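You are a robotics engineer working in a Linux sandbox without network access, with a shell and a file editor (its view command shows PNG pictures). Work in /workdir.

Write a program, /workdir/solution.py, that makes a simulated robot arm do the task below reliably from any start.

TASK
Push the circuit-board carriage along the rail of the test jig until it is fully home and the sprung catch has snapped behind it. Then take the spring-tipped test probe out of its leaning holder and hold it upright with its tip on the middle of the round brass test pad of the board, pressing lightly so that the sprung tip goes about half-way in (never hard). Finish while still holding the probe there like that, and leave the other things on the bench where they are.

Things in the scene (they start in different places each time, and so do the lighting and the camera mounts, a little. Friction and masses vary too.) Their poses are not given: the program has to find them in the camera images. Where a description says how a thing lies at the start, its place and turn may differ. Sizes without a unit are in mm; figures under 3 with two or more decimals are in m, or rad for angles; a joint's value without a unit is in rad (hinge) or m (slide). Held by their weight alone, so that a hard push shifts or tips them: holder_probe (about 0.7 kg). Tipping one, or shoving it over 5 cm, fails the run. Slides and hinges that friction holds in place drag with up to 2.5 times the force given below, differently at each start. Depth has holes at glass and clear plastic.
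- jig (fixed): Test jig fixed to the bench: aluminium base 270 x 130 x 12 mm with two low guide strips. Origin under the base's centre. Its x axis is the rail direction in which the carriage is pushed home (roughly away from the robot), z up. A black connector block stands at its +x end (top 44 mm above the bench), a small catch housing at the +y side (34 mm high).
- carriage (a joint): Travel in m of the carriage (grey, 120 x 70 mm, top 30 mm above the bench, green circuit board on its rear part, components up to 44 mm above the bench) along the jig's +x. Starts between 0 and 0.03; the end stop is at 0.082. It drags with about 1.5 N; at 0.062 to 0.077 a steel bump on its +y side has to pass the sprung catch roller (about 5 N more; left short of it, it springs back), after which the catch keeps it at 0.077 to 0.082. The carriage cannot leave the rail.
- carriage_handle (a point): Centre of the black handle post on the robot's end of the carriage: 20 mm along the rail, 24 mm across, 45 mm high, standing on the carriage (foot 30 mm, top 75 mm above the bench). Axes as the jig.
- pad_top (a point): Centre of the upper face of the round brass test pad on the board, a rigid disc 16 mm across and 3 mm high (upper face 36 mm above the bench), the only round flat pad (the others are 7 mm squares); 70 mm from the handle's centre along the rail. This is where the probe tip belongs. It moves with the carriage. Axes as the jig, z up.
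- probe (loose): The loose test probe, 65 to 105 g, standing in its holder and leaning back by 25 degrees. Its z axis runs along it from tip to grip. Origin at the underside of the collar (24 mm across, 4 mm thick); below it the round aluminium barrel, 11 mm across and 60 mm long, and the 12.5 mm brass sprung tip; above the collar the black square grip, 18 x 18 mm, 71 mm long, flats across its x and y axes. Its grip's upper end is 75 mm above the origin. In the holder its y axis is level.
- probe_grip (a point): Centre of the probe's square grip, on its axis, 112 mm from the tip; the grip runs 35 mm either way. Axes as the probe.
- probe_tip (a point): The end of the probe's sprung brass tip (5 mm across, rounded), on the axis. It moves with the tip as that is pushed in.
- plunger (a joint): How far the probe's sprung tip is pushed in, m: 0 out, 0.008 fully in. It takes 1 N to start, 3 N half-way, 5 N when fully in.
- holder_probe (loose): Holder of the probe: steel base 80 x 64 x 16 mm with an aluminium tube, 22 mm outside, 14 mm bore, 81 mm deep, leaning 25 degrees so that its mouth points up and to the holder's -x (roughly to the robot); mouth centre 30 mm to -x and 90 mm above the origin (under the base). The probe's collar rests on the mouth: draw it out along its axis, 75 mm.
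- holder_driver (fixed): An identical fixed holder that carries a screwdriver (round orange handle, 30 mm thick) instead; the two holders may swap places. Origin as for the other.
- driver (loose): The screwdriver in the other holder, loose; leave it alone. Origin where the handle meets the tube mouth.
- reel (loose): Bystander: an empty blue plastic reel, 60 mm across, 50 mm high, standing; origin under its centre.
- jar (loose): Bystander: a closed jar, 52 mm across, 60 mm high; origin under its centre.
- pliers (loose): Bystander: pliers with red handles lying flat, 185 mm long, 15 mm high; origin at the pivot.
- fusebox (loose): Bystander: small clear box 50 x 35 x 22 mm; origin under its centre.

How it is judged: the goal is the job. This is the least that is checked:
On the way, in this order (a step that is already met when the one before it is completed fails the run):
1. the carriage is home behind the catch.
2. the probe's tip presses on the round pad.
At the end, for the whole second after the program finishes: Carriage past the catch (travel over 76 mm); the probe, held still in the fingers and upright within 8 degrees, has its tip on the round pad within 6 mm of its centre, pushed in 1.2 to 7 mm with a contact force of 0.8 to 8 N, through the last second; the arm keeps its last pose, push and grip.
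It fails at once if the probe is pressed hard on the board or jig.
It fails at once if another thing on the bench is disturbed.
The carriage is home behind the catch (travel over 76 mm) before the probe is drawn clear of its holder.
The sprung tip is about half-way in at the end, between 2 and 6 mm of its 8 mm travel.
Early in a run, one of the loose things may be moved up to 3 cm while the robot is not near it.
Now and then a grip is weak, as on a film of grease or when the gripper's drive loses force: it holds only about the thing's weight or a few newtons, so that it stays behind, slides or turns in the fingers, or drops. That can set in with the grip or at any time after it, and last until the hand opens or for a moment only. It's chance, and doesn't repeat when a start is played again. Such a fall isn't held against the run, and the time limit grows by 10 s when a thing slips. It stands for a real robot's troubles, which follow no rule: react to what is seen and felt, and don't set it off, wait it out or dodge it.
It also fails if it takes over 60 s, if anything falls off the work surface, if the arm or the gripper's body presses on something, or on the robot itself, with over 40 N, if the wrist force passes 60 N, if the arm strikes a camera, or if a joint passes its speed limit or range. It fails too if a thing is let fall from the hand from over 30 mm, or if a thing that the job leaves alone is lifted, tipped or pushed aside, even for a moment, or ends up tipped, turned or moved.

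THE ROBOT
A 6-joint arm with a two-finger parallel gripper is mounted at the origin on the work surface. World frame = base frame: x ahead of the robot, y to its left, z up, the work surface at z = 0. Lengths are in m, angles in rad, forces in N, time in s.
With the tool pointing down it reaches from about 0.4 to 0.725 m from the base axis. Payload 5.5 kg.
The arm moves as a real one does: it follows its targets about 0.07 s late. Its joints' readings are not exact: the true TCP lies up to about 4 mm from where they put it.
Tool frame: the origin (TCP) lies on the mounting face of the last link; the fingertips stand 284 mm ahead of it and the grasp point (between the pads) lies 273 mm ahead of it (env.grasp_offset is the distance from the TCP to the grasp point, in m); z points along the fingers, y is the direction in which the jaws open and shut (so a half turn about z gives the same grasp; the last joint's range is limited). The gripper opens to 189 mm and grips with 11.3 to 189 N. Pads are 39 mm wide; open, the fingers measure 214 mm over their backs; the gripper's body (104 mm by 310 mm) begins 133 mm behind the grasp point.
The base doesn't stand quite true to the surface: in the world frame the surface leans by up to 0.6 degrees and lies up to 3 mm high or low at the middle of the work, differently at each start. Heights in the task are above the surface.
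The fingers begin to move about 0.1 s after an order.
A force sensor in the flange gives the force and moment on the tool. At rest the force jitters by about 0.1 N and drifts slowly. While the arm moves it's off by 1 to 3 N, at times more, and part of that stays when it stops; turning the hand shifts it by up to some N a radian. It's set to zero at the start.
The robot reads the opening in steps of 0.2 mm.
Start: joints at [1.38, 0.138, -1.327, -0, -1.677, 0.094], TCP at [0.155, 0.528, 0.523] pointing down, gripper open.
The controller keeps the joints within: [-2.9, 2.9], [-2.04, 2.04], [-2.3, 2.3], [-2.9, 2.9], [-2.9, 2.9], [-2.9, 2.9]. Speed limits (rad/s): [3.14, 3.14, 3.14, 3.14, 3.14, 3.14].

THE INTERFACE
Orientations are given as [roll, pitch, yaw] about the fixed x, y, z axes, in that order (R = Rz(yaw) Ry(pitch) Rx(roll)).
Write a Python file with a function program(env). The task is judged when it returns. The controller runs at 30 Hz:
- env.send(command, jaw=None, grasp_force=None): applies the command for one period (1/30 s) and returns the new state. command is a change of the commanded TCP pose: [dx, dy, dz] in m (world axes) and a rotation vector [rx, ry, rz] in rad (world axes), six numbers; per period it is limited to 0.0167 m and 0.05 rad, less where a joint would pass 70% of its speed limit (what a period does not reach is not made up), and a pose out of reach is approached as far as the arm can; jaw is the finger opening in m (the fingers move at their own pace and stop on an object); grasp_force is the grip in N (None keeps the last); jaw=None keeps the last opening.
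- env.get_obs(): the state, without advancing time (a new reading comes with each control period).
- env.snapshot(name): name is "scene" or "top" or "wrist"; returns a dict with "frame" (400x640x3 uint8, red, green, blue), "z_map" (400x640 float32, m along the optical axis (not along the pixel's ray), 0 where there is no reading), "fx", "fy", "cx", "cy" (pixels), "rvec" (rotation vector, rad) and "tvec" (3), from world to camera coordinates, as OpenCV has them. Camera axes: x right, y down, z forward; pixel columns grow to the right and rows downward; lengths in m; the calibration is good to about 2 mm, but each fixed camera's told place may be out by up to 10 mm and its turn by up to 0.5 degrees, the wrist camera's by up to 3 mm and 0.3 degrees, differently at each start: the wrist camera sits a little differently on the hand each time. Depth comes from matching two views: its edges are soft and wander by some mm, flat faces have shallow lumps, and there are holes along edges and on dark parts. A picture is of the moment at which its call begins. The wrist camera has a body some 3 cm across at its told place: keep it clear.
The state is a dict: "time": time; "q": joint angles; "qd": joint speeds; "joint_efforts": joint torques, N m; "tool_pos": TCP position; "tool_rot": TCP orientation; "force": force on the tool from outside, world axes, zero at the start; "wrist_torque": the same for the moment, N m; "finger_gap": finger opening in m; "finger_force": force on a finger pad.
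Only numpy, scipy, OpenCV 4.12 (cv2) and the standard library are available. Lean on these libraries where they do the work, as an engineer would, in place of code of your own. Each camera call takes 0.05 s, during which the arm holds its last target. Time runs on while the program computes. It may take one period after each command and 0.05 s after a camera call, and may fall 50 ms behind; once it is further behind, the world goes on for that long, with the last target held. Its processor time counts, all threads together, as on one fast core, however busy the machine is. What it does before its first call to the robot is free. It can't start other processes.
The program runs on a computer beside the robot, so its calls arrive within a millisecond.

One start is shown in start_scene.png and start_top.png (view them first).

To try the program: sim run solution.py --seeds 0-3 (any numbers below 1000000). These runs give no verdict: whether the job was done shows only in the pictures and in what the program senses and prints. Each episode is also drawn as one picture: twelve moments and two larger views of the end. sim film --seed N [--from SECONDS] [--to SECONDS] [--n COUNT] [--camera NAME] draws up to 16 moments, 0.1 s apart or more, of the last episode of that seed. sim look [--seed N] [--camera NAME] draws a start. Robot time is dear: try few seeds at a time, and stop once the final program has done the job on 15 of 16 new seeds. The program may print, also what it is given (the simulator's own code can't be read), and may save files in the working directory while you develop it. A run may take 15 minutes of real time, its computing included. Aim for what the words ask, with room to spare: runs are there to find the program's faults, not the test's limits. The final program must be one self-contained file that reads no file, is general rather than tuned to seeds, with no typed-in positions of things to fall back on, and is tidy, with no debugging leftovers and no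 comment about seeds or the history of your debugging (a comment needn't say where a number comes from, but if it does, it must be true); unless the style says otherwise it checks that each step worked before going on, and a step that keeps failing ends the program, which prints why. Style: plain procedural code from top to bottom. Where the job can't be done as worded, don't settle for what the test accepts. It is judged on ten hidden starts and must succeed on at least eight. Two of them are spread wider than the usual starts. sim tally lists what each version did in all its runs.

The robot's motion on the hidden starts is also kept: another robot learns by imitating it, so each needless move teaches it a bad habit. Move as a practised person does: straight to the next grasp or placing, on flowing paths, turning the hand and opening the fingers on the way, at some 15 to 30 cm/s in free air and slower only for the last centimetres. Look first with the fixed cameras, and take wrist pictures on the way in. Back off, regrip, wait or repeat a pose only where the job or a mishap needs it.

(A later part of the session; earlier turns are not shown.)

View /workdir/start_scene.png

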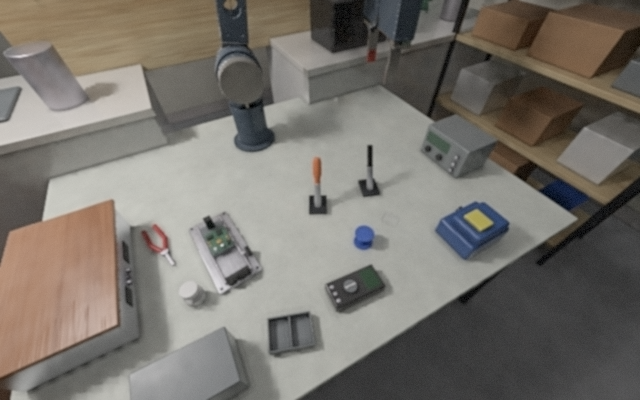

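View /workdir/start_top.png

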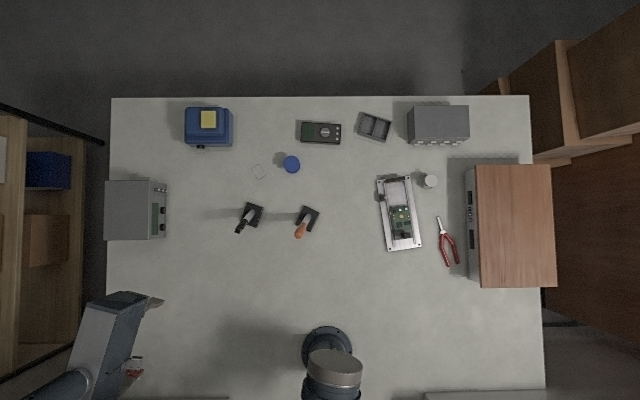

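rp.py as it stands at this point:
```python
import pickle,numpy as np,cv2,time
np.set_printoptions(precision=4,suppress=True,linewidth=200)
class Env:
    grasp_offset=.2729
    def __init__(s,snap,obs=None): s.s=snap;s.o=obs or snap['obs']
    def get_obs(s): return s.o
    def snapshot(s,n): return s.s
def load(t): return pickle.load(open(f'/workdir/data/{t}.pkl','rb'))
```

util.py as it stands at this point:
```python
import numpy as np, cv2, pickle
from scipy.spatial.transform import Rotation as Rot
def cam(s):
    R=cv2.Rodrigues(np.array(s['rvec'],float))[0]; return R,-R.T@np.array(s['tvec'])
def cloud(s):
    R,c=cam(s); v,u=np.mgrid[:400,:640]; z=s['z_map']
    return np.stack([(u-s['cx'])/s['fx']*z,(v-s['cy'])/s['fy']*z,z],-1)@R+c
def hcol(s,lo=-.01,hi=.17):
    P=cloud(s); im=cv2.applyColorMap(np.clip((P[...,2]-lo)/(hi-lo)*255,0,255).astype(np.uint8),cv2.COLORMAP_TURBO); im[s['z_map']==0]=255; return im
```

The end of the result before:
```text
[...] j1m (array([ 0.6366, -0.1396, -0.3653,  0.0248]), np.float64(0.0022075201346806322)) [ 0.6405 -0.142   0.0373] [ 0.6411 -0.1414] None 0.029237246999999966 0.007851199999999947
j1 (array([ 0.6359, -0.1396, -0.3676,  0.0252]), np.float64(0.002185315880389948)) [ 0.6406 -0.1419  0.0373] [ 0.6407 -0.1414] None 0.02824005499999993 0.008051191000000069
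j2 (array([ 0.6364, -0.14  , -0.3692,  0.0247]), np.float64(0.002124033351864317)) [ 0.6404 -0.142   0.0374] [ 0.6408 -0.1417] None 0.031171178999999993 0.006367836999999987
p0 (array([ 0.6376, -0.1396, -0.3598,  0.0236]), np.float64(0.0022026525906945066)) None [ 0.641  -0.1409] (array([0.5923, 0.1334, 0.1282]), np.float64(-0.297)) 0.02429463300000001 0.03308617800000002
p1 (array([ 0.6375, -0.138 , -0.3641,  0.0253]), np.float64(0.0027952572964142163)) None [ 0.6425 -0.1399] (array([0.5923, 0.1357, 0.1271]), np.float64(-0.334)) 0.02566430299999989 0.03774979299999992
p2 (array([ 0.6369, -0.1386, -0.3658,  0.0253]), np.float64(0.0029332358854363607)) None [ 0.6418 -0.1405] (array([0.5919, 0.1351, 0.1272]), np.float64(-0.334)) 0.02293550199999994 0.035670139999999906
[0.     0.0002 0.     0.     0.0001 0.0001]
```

```bash
cd /workdir; cp base.py ex2.py; cat >> ex2.py <<'E'
def program(env):
    p,R=measured_pose(env); hand.update(point=p,axes=R,speed=0.,camera_shift=np.zeros(3))
    top=look(env,'top'); jig=find_jig(top); g,A=find_standing_probe(top,(0,0),.85)
    x=rot_z(jig[2])[:,0]
    b=np.r_[on_rail(jig,HANDLE_AT_ZERO+jig[3]-.055),0]
    follow(env,plan_path([b+.25*UP,b+.15*UP],hand_axes(jig[2]),end_speed=.12,turning=(0,.9)),jaw=0.,grasp_force=30)
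    v=look(env,'wrist'); jig,_=fit_jig(v,jig); x=rot_z(jig[2])[:,0];print(jig)
    at=lambda t:above_bench(v,on_rail(jig,HANDLE_AT_ZERO+t-.01-FINGER_HALF_WIDTH),PUSH_HEIGHT)
    follow(env,plan_path([at(jig[3]-.027),at(jig[3]-.006)],hand_axes(jig[2]),speed=.15,end_speed=.05))
    f0=env.get_obs()['force']
    for i in range(150):
        left=(at(END_STOP)-hand['point'])@x
        o=command(env,hand['point']+x*DT*(.05 if left>.015 else .02),hand['axes'])
        if (f0-o['force'])@x>(18 if left<.004 else 28) or left<-.012: break
    hold(env,3);look(env,'wrist')
    follow(env,plan_path([hand['point']-.015*x,hand['point']-.015*x+.06*UP],hand['axes'],end_speed=.15))
    v=look(env,'wrist');pad=find_pad(v,on_rail(jig,.062),.03);print(pad,(pad[:2]-jig[:2])@x[:2]+.02)
    yaw=np.arctan2(A[1,0],A[0,0]);tilt=np.radians(10);R=hand_axes(yaw,tilt)
    follow(env,plan_path([np.r_[hand['point'][:2],.27],g-.15*R[:,2],g-.09*R[:,2]],R,end_speed=.08),jaw=JAW_OPEN)
    v=look(env,'wrist');g,A=find_standing_probe(v,g,.1);yaw=np.arctan2(A[1,0],A[0,0]);R=hand_axes(yaw,tilt);print(g,yaw)
    follow(env,plan_path([g-.05*R[:,2],g],R,speed=.12,turning=(0,.6)))
    hold(env,3);look(env,'wrist')
    hold(env,15,jaw=0.,grasp_force=GRIP_FORCE);look(env,'wrist')
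    follow(env,plan_path([g+.03*A[:,2]],R,speed=.1,end_speed=.1));look(env,'wrist')
    follow(env,plan_path([g+.095*A[:,2]],R,speed=.12,end_speed=.1));look(env,'wrist')
    R2=hand_axes(yaw-.9,tilt-LEAN);gp=pad+GRIP_TO_TIP*UP
    follow(env,plan_path([g+.13*A[:,2],gp+.09*UP,gp+.04*UP],R2,end_speed=.08,turning=(0,.95)));look(env,'wrist')
    follow(env,plan_path([gp+.012*UP],R2));hold(env,6);look(env,'wrist');look(env,'scene')
    f0=hold(env,5);F=[]
    for i in range(70):
        F.append(command(env,hand['point']-UP*DT*.008,hand['axes'])['force'][2]-f0[2])
        if np.mean(F[-3:])>2.8:break
    hold(env,15)
E
cat wrap.py >> ex2.py; sim run ex2.py --seeds 0
```

```text
seed 0: ran (18.5 s)
  peaks (forces smoothed over 0.04 s; joint_speed as a share of its limit): {'wrist_N': 33.42, 'joint_speed': 0.46}
  printed:
    [ 0.63646468 -0.13977654 -0.36603386  0.02478836]
    [ 0.69422352 -0.1628385   0.03713305] 0.08218677767750616
    [0.59236075 0.13461613 0.12777536] -0.3119444491708581
    log 95829
seed 0 drawn, picture: /workdir/pics/film_8_0.png
1 run
```

```bash
cd /workdir; cat > show.py <<'E'
from rp import *
from util import *
import sys
L,S=load('run_'+sys.argv[1]);t0,t1,k=float(sys.argv[2]),float(sys.argv[3]),int(sys.argv[4])
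np.set_printoptions(precision=2)
for o in [o for o in L if t0<=o['time']<=t1][::k]:
    R=Rot.from_euler('xyz',o['tool_rot']).as_matrix();p=o['tool_pos']+.2729*R[:,2]
    print('%.2f'%o['time'],p*1e3,(p-o['cmd'])*1e3,o['force'],o['wrist_torque'],'%.1f %.1f'%(o['finger_gap']*1e3,o['finger_force']))
E
cat > pics.py <<'E'
from rp import *
import sys
L,S=load('run_'+sys.argv[1]);W=[s for s in S if s['name']=='wrist'][int(sys.argv[2]):][:12]
T=[]
for s in W:
    sl=np.s_[120:300,220:370];z=cv2.applyColorMap(np.clip((s['z_map']-.18)/.22*255,0,255).astype(np.uint8),cv2.COLORMAP_TURBO);z[s['z_map']==0]=255
    t=np.hstack([cv2.resize(s['frame'][sl][...,::-1],None,fx=2,fy=2,interpolation=2),cv2.resize(z[sl],None,fx=2,fy=2,interpolation=0)]);cv2.putText(t,'%.1f'%s['obs']['time'],(5,20),0,.7,(0,255,255),2);T.append(t)
while len(T)%3:T.append(T[0]*0)
cv2.imwrite('m.png',np.vstack([np.hstack(T[i:i+3]) for i in range(0,len(T),3)]))
E
python3 show.py 95829 5 7.6 1; python3 show.py 95829 10.5 19 2; python3 pics.py 95829 0
```

View /workdir/m.png

View /workdir/pics/film_8_0.png

```text
5.00 [ 590.87 -122.33   67.76] [-1.67  0.61  0.28] [  0.28 -10.61   0.18] [ 0.45  2.02 -0.2 ] 0.5 4.2
5.03 [ 591.57 -122.58   67.8 ] [-1.59  0.6   0.32] [  1.   -10.93  -0.08] [ 0.35  1.87 -0.21] 0.5 3.9
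5.07 [ 592.26 -122.83   67.81] [-1.52  0.58  0.33] [  1.63 -11.63  -0.95] [ 0.24  1.71 -0.21] 0.5 3.6
5.10 [ 592.98 -123.09   67.8 ] [-1.43  0.56  0.32] [  1.39 -11.62  -1.54] [ 0.11  1.55 -0.21] 0.5 3.2
5.13 [ 593.7 -123.4   67.8] [-1.32  0.49  0.32] [  2.08 -12.45  -2.38] [-0.    1.36 -0.19] 0.5 2.8
5.17 [ 594.44 -123.63   67.78] [-1.21  0.5   0.3 ] [  2.79 -13.78  -2.7 ] [-0.15  1.13 -0.2 ] 0.5 2.3
5.20 [ 595.2  -123.93   67.79] [-1.07  0.44  0.32] [  3.93 -13.7   -3.4 ] [-0.27  0.91 -0.19] 0.5 1.9
5.23 [ 595.97 -124.22   67.81] [-0.92  0.39  0.33] [  5.23 -13.75  -2.73] [-0.36  0.68 -0.18] 0.5 1.5
5.27 [ 596.79 -124.52   67.85] [-0.73  0.33  0.37] [  6.37 -14.22  -2.06] [-0.41  0.4  -0.17] 0.5 1.0
5.30 [ 597.67 -124.76   67.96] [-0.47  0.32  0.48] [  7.56 -13.41  -1.95] [-0.43  0.11 -0.16] 0.5 0.6
5.33 [ 598.56 -125.03   68.11] [-0.2   0.29  0.64] [  7.56 -13.36  -1.38] [-0.44 -0.1  -0.15] 0.5 0.3
5.37 [ 599.38 -125.31   68.24] [-0.    0.25  0.76] [  8.13 -13.39   0.14] [-0.47 -0.25 -0.15] 0.5 0.1
5.40 [ 600.08 -125.55   68.31] [0.08 0.25 0.84] [  8.13 -13.18  -0.61] [-0.46 -0.29 -0.15] 0.5 0.0
5.43 [ 600.69 -125.78   68.31] [0.06 0.26 0.84] [  8.19 -13.88  -0.39] [-0.46 -0.25 -0.14] 0.5 0.1
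5.47 [ 601.19 -125.99   68.29] [-0.06  0.29  0.81] [  7.49 -13.13   0.54] [-0.33 -0.14 -0.15] 0.5 0.3
5.50 [ 601.61 -126.17   68.27] [-0.26  0.35  0.8 ] [  5.97 -12.15   1.82] [ 0.03  0.31 -0.15] 0.5 1.3
5.53 [ 601.98 -126.35   68.22] [-0.52  0.4   0.74] [  5.95 -12.04   1.98] [ 0.05  0.38 -0.15] 0.5 1.4
5.57 [ 602.49 -126.55   68.2 ] [-0.63  0.44  0.72] [  5.46 -12.29   2.38] [-0.02  0.4  -0.16] 0.5 1.4
5.60 [ 603.05 -126.79   68.14] [-0.69  0.45  0.66] [  5.36 -12.     2.4 ] [-0.05  0.41 -0.16] 0.5 1.4
5.63 [ 603.65 -127.04   68.11] [-0.71  0.44  0.63] [  5.21 -11.8    2.2 ] [-0.08  0.4  -0.15] 0.5 1.4
5.67 [ 604.28 -127.29   68.08] [-0.71  0.42  0.6 ] [  6.42 -12.21   2.75] [-0.09  0.39 -0.16] 0.5 1.4
5.70 [ 604.9  -127.53   68.07] [-0.71  0.42  0.59] [  5.78 -12.46   2.18] [-0.09  0.39 -0.16] 0.5 1.4
5.73 [ 605.49 -127.73   68.02] [-0.74  0.46  0.54] [  6.52 -12.57   3.14] [-0.07  0.38 -0.17] 0.5 1.4
5.77 [ 605.57 -127.86   67.98] [-1.29  0.57  0.51] [-0.5  -7.07  8.46] [ 1.3   2.08 -0.15] 0.5 4.8
5.80 [ 605.6  -127.92   68.01] [-1.88  0.75  0.53] [-4.23 -4.4  11.87] [ 2.07  3.24 -0.16] 0.5 7.5
5.83 [ 605.63 -127.94   67.98] [-2.47  0.97  0.51] [-7.48 -2.35 14.5 ] [ 2.65  4.13 -0.16] 0.5 9.4
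5.87 [ 605.66 -127.95   68.02] [-3.06  1.19  0.54] [-10.87  -0.35  18.12] [ 3.24  5.12 -0.14] 0.5 11.4
5.90 [ 605.69 -127.99   68.01] [-3.03  1.15  0.54] [-13.21   0.87  20.81] [ 3.69  5.79 -0.13] 0.5 13.0
5.93 [ 605.65 -128.02   68.  ] [-3.08  1.12  0.52] [-13.45   1.43  21.01] [ 3.68  5.88 -0.14] 0.5 13.1
5.97 [ 605.66 -128.01   67.99] [-3.07  1.13  0.51] [-13.75   0.88  20.62] [ 3.68  5.91 -0.14] 0.5 13.1
6.05 [ 605.68 -127.99   68.03] [-2.71  1.03  0.55] [-13.8    0.91  20.12] [ 3.67  5.89 -0.15] 0.5 13.0
6.08 [ 605.7  -128.01   68.04] [-1.72  0.64  0.42] [-13.69   1.11  19.91] [ 3.66  5.88 -0.15] 0.5 13.0
6.12 [ 605.67 -127.99   68.04] [-0.2   0.05 -0.14] [-12.75   0.59  15.44] [ 3.55  5.66 -0.14] 0.5 12.5
6.15 [ 605.64 -128.01   68.46] [ 1.6  -0.66 -1.06] [  1.81  -4.71 -11.42] [ 2.02  2.18 -0.15] 0.5 5.5
6.18 [ 605.35 -128.1    69.47] [ 3.09 -1.44 -2.25] [  8.41 -14.96  -2.96] [-0.63 -0.29 -0.14] 0.5 0.0
6.22 [ 605.18 -128.05   71.47] [ 4.56 -2.01 -3.4 ] [  7.43 -15.6   -1.91] [-0.56 -0.16 -0.15] 0.5 0.0
6.25 [ 605.18 -128.06   74.17] [ 6.01 -2.58 -4.73] [  9.65 -13.24  -2.6 ] [-0.41 -0.53 -0.14] 0.5 0.0
6.28 [ 604.47 -127.97   77.66] [ 6.54 -2.96 -6.09] [  8.75 -13.73  -2.57] [-0.46 -0.46 -0.15] 0.5 0.0
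6.32 [ 602.78 -127.79   81.84] [ 5.87 -3.17 -7.53] [ 10.04 -14.25   1.04] [-0.43 -0.61 -0.14] 0.5 0.0
6.35 [ 599.99 -127.49   86.02] [ 3.9  -3.19 -9.72] [  9.76 -14.75   1.34] [-0.56 -0.5  -0.16] 0.5 0.0
6.38 [ 596.56 -126.91   90.2 ] [  1.09  -2.84 -12.65] [  6.42 -14.18  -3.71] [-0.48 -0.06 -0.15] 0.5 0.0
6.42 [ 593.95 -126.39   95.4 ] [ -1.11  -2.48 -14.65] [  4.01 -12.8   -4.72] [-0.42  0.08 -0.14] 0.5 0.0
6.45 [ 592.58 -126.11  101.77] [ -2.27  -2.29 -14.78] [  6.38 -12.79  -1.95] [-0.42 -0.05 -0.14] 0.5 0.0
6.48 [ 592.08 -125.95  108.52] [ -2.66  -2.16 -13.84] [  6.38 -14.17   0.39] [-0.45 -0.16 -0.14] 0.5 0.0
6.52 [ 592.01 -125.9   114.98] [ -2.71  -2.12 -12.5 ] [  6.63 -14.58   0.42] [-0.47 -0.26 -0.15] 0.5 0.0
6.60 [ 592.79 -125.82  125.41] [-1.92 -2.09 -7.56] [  8.81 -14.37  -0.81] [-0.49 -0.4  -0.14] 0.5 0.0
6.63 [ 592.86 -125.65  128.06] [ -1.84  -2.12 -11.17] [  8.92 -13.97  -6.19] [-0.52 -0.38 -0.13] 0.5 0.0
6.67 [ 592.58 -125.37  132.52] [ -2.1   -2.23 -13.72] [  9.59 -14.19  -5.43] [-0.51 -0.29 -0.14] 0.5 0.0
6.70 [ 592.43 -124.91  138.64] [ -2.22  -2.44 -15.36] [ 10.21 -14.56  -2.68] [-0.53 -0.3  -0.13] 3.9 0.0
6.73 [ 592.45 -124.26  145.84] [ -2.14  -2.85 -16.67] [  8.06 -15.75  -2.44] [-0.59 -0.31 -0.13] 10.6 0.0
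6.77 [ 592.55 -123.37  153.89] [ -1.97  -3.49 -17.7 ] [  8.78 -15.5   -3.25] [-0.57 -0.33 -0.13] 19.0 0.0
6.80 [ 592.6  -122.33  162.61] [ -1.81  -4.45 -18.06] [  8.08 -15.75  -2.28] [-0.61 -0.32 -0.14] 28.2 0.0
6.83 [ 592.65 -120.79  171.71] [ -1.63  -5.43 -17.91] [  9.46 -16.2   -0.29] [-0.66 -0.3  -0.15] 37.5 0.0
6.87 [ 592.69 -118.74  180.89] [ -1.44  -6.44 -17.52] [  8.72 -15.01   1.75] [-0.65 -0.28 -0.14] 42.8 0.0
6.90 [ 592.69 -116.1   189.94] [ -1.25  -7.45 -17.01] [  7.97 -15.82   2.93] [-0.67 -0.3  -0.15] 45.4 0.0
6.93 [ 592.64 -112.89  198.79] [ -1.09  -8.53 -16.42] [  8.65 -15.43   1.56] [-0.68 -0.27 -0.16] 46.6 0.0
6.97 [ 592.54 -109.1   207.35] [ -0.94  -9.63 -15.69] [  8.73 -15.68   1.03] [-0.66 -0.25 -0.16] 47.3 0.0
7.00 [ 592.41 -104.64  215.55] [ -0.79 -10.59 -14.75] [  8.57 -15.54   1.49] [-0.66 -0.22 -0.15] 47.7 0.0
7.03 [592.24 -99.64 223.31] [ -0.65 -11.56 -13.69] [  9.61 -16.83   1.77] [-0.64 -0.21 -0.15] 47.9 0.0
7.07 [592.06 -94.05 230.57] [ -0.5  -12.48 -12.58] [  8.1  -15.66   2.19] [-0.62 -0.19 -0.16] 47.9 0.0
7.10 [591.87 -87.86 237.26] [ -0.34 -13.34 -11.49] [  9.04 -14.94   2.83] [-0.61 -0.19 -0.16] 48.0 0.0
7.13 [591.6  -81.18 243.31] [ -0.22 -14.28 -10.52] [  7.88 -15.17   2.89] [-0.62 -0.17 -0.16] 48.0 0.0
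7.17 [591.28 -73.95 248.8 ] [ -0.12 -15.18  -9.52] [  8.58 -13.82   2.81] [-0.61 -0.12 -0.16] 48.0 0.0
7.20 [591.31 -66.16 254.18] [  0.33 -15.84  -8.  ] [  7.01 -15.08   0.36] [-0.55  0.01 -0.17] 48.0 0.0
7.23 [591.85 -57.9  259.69] [  1.32 -16.27  -5.75] [  7.8 -13.   -0.5] [-0.52  0.01 -0.18] 48.0 0.0
7.27 [592.71 -49.3  265.13] [  2.64 -16.57  -2.99] [  9.73 -13.35   3.94] [-0.46 -0.36 -0.17] 48.0 0.0
7.30 [592.67 -40.48 269.44] [  3.06 -16.79  -0.84] [ 10.   -14.94   3.24] [-0.48 -0.27 -0.18] 48.0 0.0
7.33 [591.77 -31.52 272.57] [  2.62 -16.97   0.62] [  9.85 -14.87   2.98] [-0.42 -0.14 -0.17] 48.0 0.0
7.37 [590.63 -22.36 274.78] [  1.95 -17.01   1.59] [  8.25 -14.08   2.84] [-0.4   0.11 -0.19] 48.0 0.0
7.40 [589.97 -13.17 276.45] [  1.76 -17.09   2.42] [  7.61 -13.92   3.63] [-0.4   0.07 -0.19] 48.0 0.0
7.43 [589.51  -3.87 277.61] [  1.77 -17.08   3.1 ] [  8.2  -13.52   2.09] [-0.39  0.02 -0.19] 48.0 0.0
7.47 [589.1    5.47 278.37] [  1.83 -17.04   3.63] [  7.9  -12.95   1.75] [-0.34  0.04 -0.19] 48.0 0.0
7.50 [588.69  14.81 278.83] [  1.85 -17.     4.  ] [  8.27 -13.64   2.16] [-0.32  0.09 -0.2 ] 48.0 0.0
7.53 [588.23  24.15 279.03] [  1.81 -16.95   4.29] [  8.66 -13.09   1.22] [-0.31  0.11 -0.17] 48.0 0.0
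7.57 [587.79  33.49 279.05] [  1.75 -16.9    4.58] [  8.71 -13.59   0.44] [-0.3   0.16 -0.19] 48.0 0.0
7.60 [587.4   42.83 278.86] [  1.7  -16.83   4.9 ] [  8.51 -13.73   0.86] [-0.3   0.14 -0.2 ] 48.0 0.0
10.50 [571.58 140.93 172.66] [ 1.97 -1.02 -6.39] [  8.02 -14.05   1.26] [-0.4   0.69 -0.25] 17.8 60.0
10.57 [568.68 142.33 180.17] [ 2.19 -0.63 -5.9 ] [  8.24 -14.28   0.57] [-0.38  0.64 -0.25] 17.8 60.0
10.63 [565.75 143.64 187.48] [ 2.37 -0.33 -5.61] [  9.96 -14.62   0.65] [-0.24  0.33 -0.2 ] 17.8 60.0
10.70 [562.72 144.85 194.67] [ 2.46 -0.12 -5.43] [  9.79 -13.55   2.14] [-0.21  0.34 -0.19] 17.8 60.0
10.77 [559.54 146.01 201.7 ] [ 2.39  0.04 -5.42] [  7.86 -13.64   1.04] [-0.23  0.35 -0.19] 17.8 60.0
10.83 [556.35 147.14 208.7 ] [ 2.2   0.2  -5.18] [  8.16 -13.4    0.51] [-0.22  0.36 -0.2 ] 17.8 60.0
10.95 [553.41 148.2  215.98] [ 1.05  1.75 -3.29] [ 10.   -11.94  -2.01] [-0.04  0.32 -0.17] 17.8 60.0
11.02 [551.8  147.4  220.19] [-0.23  4.03 -3.93] [  7.42 -10.92   0.12] [ 0.12  0.58 -0.15] 17.8 60.0
11.08 [551.81 144.12 225.31] [-1.49  6.93 -3.37] [  6.62 -10.16  -0.6 ] [ 0.21  0.61 -0.12] 17.8 60.0
11.15 [554.08 136.16 230.89] [-2.3   8.49 -1.84] [  6.9  -10.94  -1.43] [-0.    0.48 -0.15] 17.8 60.0
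11.22 [557.9  125.83 236.69] [-3.29 10.68  0.65] [ 5.08 -9.93  0.21] [ 0.03  0.55 -0.14] 17.8 60.0
11.28 [563.01 112.93 240.6 ] [-4.6  13.11  1.95] [  5.73 -10.81   1.69] [ 0.06  0.53 -0.13] 17.8 60.0
11.35 [569.51  97.34 243.24] [-5.48 14.22  2.77] [  6.16 -12.86   1.75] [-0.12  0.42 -0.17] 17.8 60.0
11.42 [576.83  80.55 244.98] [-5.52 13.54  3.39] [  7.81 -16.49  -1.12] [-0.38  0.23 -0.22] 17.8 60.0
11.48 [584.1   64.24 245.89] [-5.38 12.51  3.66] [  7.85 -15.14  -1.22] [-0.48  0.14 -0.19] 17.8 60.0
11.55 [591.16  48.78 246.35] [-5.3  11.76  3.79] [  7.04 -15.66  -0.46] [-0.51  0.08 -0.18] 17.8 60.0
11.62 [598.03  34.02 246.54] [-5.28 11.27  3.88] [  6.72 -16.96   0.17] [-0.57 -0.   -0.2 ] 17.8 60.0
11.68 [604.84  19.74 246.58] [-5.25 10.99  3.99] [  7.31 -17.91   1.37] [-0.65 -0.07 -0.19] 17.8 60.0
11.75 [611.56   5.75 246.45] [-5.31 10.87  4.08] [  7.19 -18.44  -0.51] [-0.73 -0.11 -0.19] 17.8 60.0
11.82 [618.28  -8.1  246.18] [-5.37 10.84  4.18] [  5.17 -18.17  -0.5 ] [-0.81 -0.18 -0.19] 17.8 60.0
11.88 [625.01 -21.89 245.76] [-5.41 10.87  4.35] [  5.39 -19.31  -2.35] [-0.91 -0.25 -0.19] 17.8 60.0
11.95 [631.76 -35.73 245.1 ] [-5.51 10.99  4.57] [  8.05 -19.07  -2.36] [-1.   -0.29 -0.19] 17.8 60.0
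12.02 [638.63 -49.67 244.21] [-5.61 11.26  4.88] [  4.79 -19.95  -3.15] [-1.12 -0.29 -0.18] 17.8 60.0
12.08 [645.62 -63.91 242.98] [-5.78 11.61  5.29] [  5.26 -18.26  -2.45] [-1.17 -0.32 -0.17] 17.8 60.0
12.15 [652.79 -78.52 241.28] [-6.01 12.1   5.85] [  5.79 -19.22  -2.75] [-1.24 -0.35 -0.18] 17.8 60.0
12.22 [660.3  -93.71 238.97] [-6.27 12.74  6.72] [  3.38 -20.09  -1.37] [-1.33 -0.33 -0.17] 17.8 60.0
12.28 [ 668.09 -109.57  235.65] [-6.31 12.85  7.83] [  3.72 -19.6   -2.88] [-1.49 -0.4  -0.18] 17.8 60.0
12.35 [ 675.76 -125.57  230.89] [-5.81 11.47  8.91] [  4.73 -20.4   -2.92] [-1.7  -0.5  -0.17] 17.8 60.0
12.42 [ 682.38 -140.    224.47] [-4.76  8.39  9.31] [  2.3  -21.23  -2.77] [-1.93 -0.56 -0.18] 17.8 60.0
12.48 [ 687.41 -151.14  217.08] [-3.54  5.04  9.34] [  3.51 -21.77  -2.96] [-1.97 -0.6  -0.18] 17.8 60.0
12.55 [ 690.87 -158.52  209.38] [-2.36  2.29  9.48] [  8.33 -22.72  -3.22] [-2.12 -1.25 -0.31] 17.8 60.0
12.62 [ 692.15 -161.91  202.88] [-2.01  0.78 10.75] [  0.05 -21.35  -2.83] [-1.82 -0.14 -0.08] 17.8 60.0
12.73 [ 695.6  -162.78  192.22] [1.38 0.06 6.23] [  3.39 -20.53  -3.12] [-1.66 -0.58 -0.2 ] 17.8 60.0
12.80 [ 695.34 -162.04  187.3 ] [1.12 0.79 9.6 ] [  1.69 -19.76  -1.25] [-1.59 -0.31 -0.14] 17.8 60.0
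12.87 [ 695.93 -161.17  179.4 ] [1.7  1.67 9.81] [  1.96 -20.43  -4.01] [-1.68 -0.42 -0.16] 17.8 60.0
12.93 [ 696.14 -160.85  171.62] [1.92 1.99 7.44] [  2.58 -20.57  -5.6 ] [-1.74 -0.43 -0.16] 17.8 60.0
13.00 [ 695.93 -160.93  166.24] [1.71 1.91 4.77] [  2.96 -20.07  -5.08] [-1.65 -0.45 -0.17] 17.8 60.0
13.07 [ 695.6  -161.27  163.4 ] [1.38 1.56 2.27] [  3.23 -19.51  -5.02] [-1.69 -0.46 -0.17] 17.8 60.0
13.13 [ 695.23 -161.55  162.64] [1.01 1.29 1.51] [  2.28 -19.94  -3.54] [-1.65 -0.4  -0.15] 17.8 60.0
13.20 [ 695.03 -161.78  162.43] [0.81 1.05 1.3 ] [  2.46 -19.92  -3.21] [-1.64 -0.4  -0.16] 17.8 60.0
13.37 [ 694.61 -162.5   161.98] [0.39 0.34 0.85] [  1.99 -20.11  -3.57] [-1.65 -0.39 -0.16] 17.8 60.0
13.43 [ 694.49 -162.74  161.83] [0.27 0.1  0.7 ] [  1.55 -19.69  -3.42] [-1.63 -0.38 -0.14] 17.8 60.0
13.50 [ 694.4  -162.88  161.73] [ 0.17 -0.04  0.6 ] [  1.77 -19.69  -3.6 ] [-1.62 -0.4  -0.15] 17.8 60.0
13.57 [ 694.35 -162.96  161.57] [ 0.12 -0.12  0.97] [  1.57 -19.72  -3.39] [-1.62 -0.38 -0.16] 17.8 60.0
13.63 [ 694.35 -163.01  161.02] [ 0.13 -0.17  0.95] [  2.16 -20.39  -3.84] [-1.67 -0.4  -0.15] 17.8 60.0
13.70 [ 694.33 -163.08  160.44] [ 0.11 -0.24  0.9 ] [  2.46 -20.26  -3.86] [-1.64 -0.4  -0.15] 17.8 60.0
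13.77 [ 694.31 -163.07  159.86] [ 0.09 -0.23  0.86] [  2.63 -20.02  -3.66] [-1.65 -0.43 -0.15] 17.8 60.0
13.83 [ 694.29 -163.09  159.27] [ 0.06 -0.25  0.81] [  2.14 -20.23  -3.72] [-1.65 -0.42 -0.16] 17.8 60.0
13.90 [ 694.28 -163.09  158.74] [ 0.06 -0.25  0.8 ] [  1.99 -19.66  -3.28] [-1.62 -0.4  -0.15] 17.8 60.0
13.97 [ 694.27 -163.09  158.22] [ 0.05 -0.25  0.82] [  1.55 -19.78  -3.07] [-1.63 -0.4  -0.13] 17.8 60.0
14.03 [ 694.27 -163.12  157.66] [ 0.04 -0.29  0.79] [  2.07 -19.4   -3.48] [-1.62 -0.41 -0.15] 17.8 60.0
14.10 [ 694.29 -163.13  157.14] [ 0.06 -0.29  0.8 ] [  2.02 -19.6   -2.99] [-1.63 -0.41 -0.16] 17.8 60.0
14.17 [ 694.27 -163.15  156.58] [ 0.05 -0.31  0.78] [  2.27 -19.58  -3.12] [-1.62 -0.4  -0.15] 17.8 60.0
14.23 [ 694.28 -163.14  156.06] [ 0.05 -0.3   0.8 ] [  1.95 -19.95  -3.36] [-1.63 -0.41 -0.15] 17.8 60.0
14.30 [ 694.28 -163.15  155.52] [ 0.06 -0.31  0.79] [  2.25 -19.81  -3.51] [-1.64 -0.4  -0.15] 17.8 60.0
14.37 [ 694.28 -163.15  154.98] [ 0.05 -0.31  0.78] [  2.17 -19.96  -3.53] [-1.64 -0.42 -0.15] 17.8 60.0
14.43 [ 694.28 -163.15  154.46] [ 0.06 -0.31  0.79] [  2.47 -20.52  -4.02] [-1.65 -0.41 -0.16] 17.8 60.0
14.50 [ 694.28 -163.11  153.91] [ 0.05 -0.27  0.78] [  2.48 -19.89  -3.25] [-1.64 -0.42 -0.16] 17.8 60.0
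14.57 [ 694.28 -163.13  153.39] [ 0.05 -0.29  0.79] [  2.22 -20.55  -3.37] [-1.64 -0.41 -0.15] 17.8 60.0
14.63 [ 694.26 -163.16  152.85] [ 0.04 -0.32  0.78] [  2.37 -20.6   -4.01] [-1.65 -0.41 -0.16] 17.8 60.0
14.70 [ 694.28 -163.15  152.32] [ 0.06 -0.31  0.78] [  2.52 -20.08  -4.06] [-1.64 -0.41 -0.15] 17.8 60.0
14.77 [ 694.27 -163.14  151.79] [ 0.05 -0.3   0.79] [  2.61 -19.8   -3.6 ] [-1.64 -0.42 -0.15] 17.8 60.0
14.83 [ 694.29 -163.14  151.25] [ 0.07 -0.3   0.79] [  2.18 -20.21  -3.78] [-1.64 -0.42 -0.16] 17.8 60.0
14.90 [ 694.28 -163.13  150.74] [ 0.05 -0.29  0.81] [  2.37 -20.41  -3.75] [-1.65 -0.43 -0.15] 17.8 60.0
14.97 [ 694.26 -163.18  150.18] [ 0.04 -0.34  0.78] [  2.32 -20.1   -3.41] [-1.63 -0.42 -0.15] 17.8 60.0
15.03 [ 694.27 -163.12  149.65] [ 0.05 -0.28  0.78] [  2.4  -20.26  -3.45] [-1.63 -0.42 -0.15] 17.8 60.0
15.10 [ 694.29 -163.15  149.19] [ 0.06 -0.32  0.86] [  2.24 -19.76  -1.84] [-1.55 -0.35 -0.14] 17.8 60.0
15.17 [ 694.28 -163.16  148.72] [ 0.06 -0.32  0.92] [  1.52 -20.08  -1.88] [-1.53 -0.31 -0.14] 17.8 60.0
15.23 [ 694.28 -163.16  148.17] [ 0.06 -0.32  0.9 ] [  2.42 -20.44  -1.74] [-1.51 -0.33 -0.13] 17.8 60.0
15.30 [ 694.27 -163.16  147.64] [ 0.05 -0.32  0.91] [  2.34 -20.46  -1.63] [-1.51 -0.32 -0.13] 17.8 60.0
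15.37 [ 694.29 -163.16  147.09] [ 0.06 -0.32  0.89] [  2.22 -20.32  -1.68] [-1.48 -0.3  -0.15] 17.8 60.0
15.43 [ 694.27 -163.16  146.56] [ 0.05 -0.32  0.9 ] [  2.26 -20.33  -1.42] [-1.49 -0.3  -0.14] 17.8 60.0
15.50 [ 694.3  -163.15  146.04] [ 0.08 -0.31  0.91] [  2.07 -20.46  -0.77] [-1.46 -0.26 -0.14] 17.8 60.0
15.57 [ 694.28 -163.17  145.5 ] [ 0.06 -0.33  0.9 ] [  2.44 -20.52  -0.84] [-1.43 -0.27 -0.15] 17.8 60.0
15.63 [ 694.28 -163.14  144.92] [ 0.06 -0.3   0.59] [  2.92 -20.17  -0.73] [-1.41 -0.28 -0.15] 17.8 60.0
15.70 [ 694.27 -163.17  144.73] [ 0.05 -0.33  0.4 ] [  2.88 -19.9   -0.46] [-1.4  -0.31 -0.15] 17.8 60.0
15.77 [ 694.28 -163.16  144.73] [ 0.05 -0.33  0.4 ] [  3.02 -20.    -0.22] [-1.38 -0.3  -0.14] 17.8 60.0
15.83 [ 694.28 -163.15  144.75] [ 0.06 -0.31  0.42] [  2.98 -19.71  -0.32] [-1.38 -0.3  -0.16] 17.8 60.0
15.90 [ 694.28 -163.15  144.75] [ 0.06 -0.31  0.42] [  3.05 -19.89  -0.46] [-1.39 -0.3  -0.14] 17.8 60.0
15.97 [ 694.28 -163.15  144.71] [ 0.06 -0.31  0.37] [  3.05 -19.77  -0.46] [-1.39 -0.31 -0.15] 17.8 60.0
16.03 [ 694.26 -163.16  144.72] [ 0.04 -0.32  0.38] [  3.   -19.87  -0.36] [-1.38 -0.31 -0.15] 17.8 60.0
16.10 [ 694.26 -163.16  144.72] [ 0.04 -0.32  0.39] [  3.23 -19.72  -0.28] [-1.39 -0.3  -0.15] 17.8 60.0
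16.17 [ 694.26 -163.18  144.72] [ 0.04 -0.35  0.38] [  3.01 -19.83  -0.36] [-1.39 -0.29 -0.15] 17.8 60.0
16.23 [ 694.26 -163.16  144.73] [ 0.04 -0.33  0.39] [  3.   -19.68  -0.47] [-1.39 -0.3  -0.15] 17.8 60.0
16.30 [ 694.29 -163.15  144.74] [ 0.07 -0.31  0.41] [  3.07 -19.93  -0.58] [-1.39 -0.3  -0.15] 17.8 60.0
16.37 [ 694.28 -163.17  144.75] [ 0.06 -0.33  0.42] [  3.   -19.81  -0.3 ] [-1.4  -0.3  -0.16] 17.8 60.0
16.43 [ 694.27 -163.18  144.71] [ 0.04 -0.34  0.38] [  2.82 -20.06  -0.27] [-1.39 -0.31 -0.14] 17.8 60.0
16.50 [ 694.29 -163.15  144.72] [ 0.06 -0.31  0.39] [  2.97 -19.71  -0.59] [-1.39 -0.32 -0.15] 17.8 60.0
16.57 [ 694.29 -163.15  144.72] [ 0.07 -0.31  0.39] [  3.09 -19.6   -0.41] [-1.38 -0.31 -0.14] 17.8 60.0
16.63 [ 694.27 -163.14  144.73] [ 0.05 -0.3   0.39] [  2.9  -19.93  -0.39] [-1.39 -0.3  -0.15] 17.8 60.0
16.70 [ 694.29 -163.13  144.74] [ 0.06 -0.3   0.41] [  2.96 -19.79  -0.47] [-1.39 -0.3  -0.15] 17.8 60.0
16.77 [ 694.28 -163.17  144.75] [ 0.06 -0.33  0.41] [  2.84 -19.92  -0.5 ] [-1.39 -0.3  -0.16] 17.8 60.0
16.83 [ 694.29 -163.16  144.75] [ 0.07 -0.32  0.41] [  2.84 -19.68  -0.57] [-1.38 -0.31 -0.16] 17.8 60.0
16.90 [ 694.28 -163.15  144.72] [ 0.06 -0.32  0.38] [  3.04 -19.61  -0.41] [-1.39 -0.3  -0.15] 17.8 60.0
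16.97 [ 694.28 -163.15  144.73] [ 0.05 -0.31  0.4 ] [  2.83 -19.87  -0.53] [-1.38 -0.3  -0.14] 17.8 60.0
17.03 [ 694.28 -163.19  144.73] [ 0.06 -0.35  0.4 ] [  2.96 -19.8   -0.39] [-1.4  -0.31 -0.15] 17.8 60.0
17.10 [ 694.28 -163.19  144.75] [ 0.05 -0.35  0.42] [  3.06 -19.61  -0.4 ] [-1.39 -0.31 -0.16] 17.8 60.0
```

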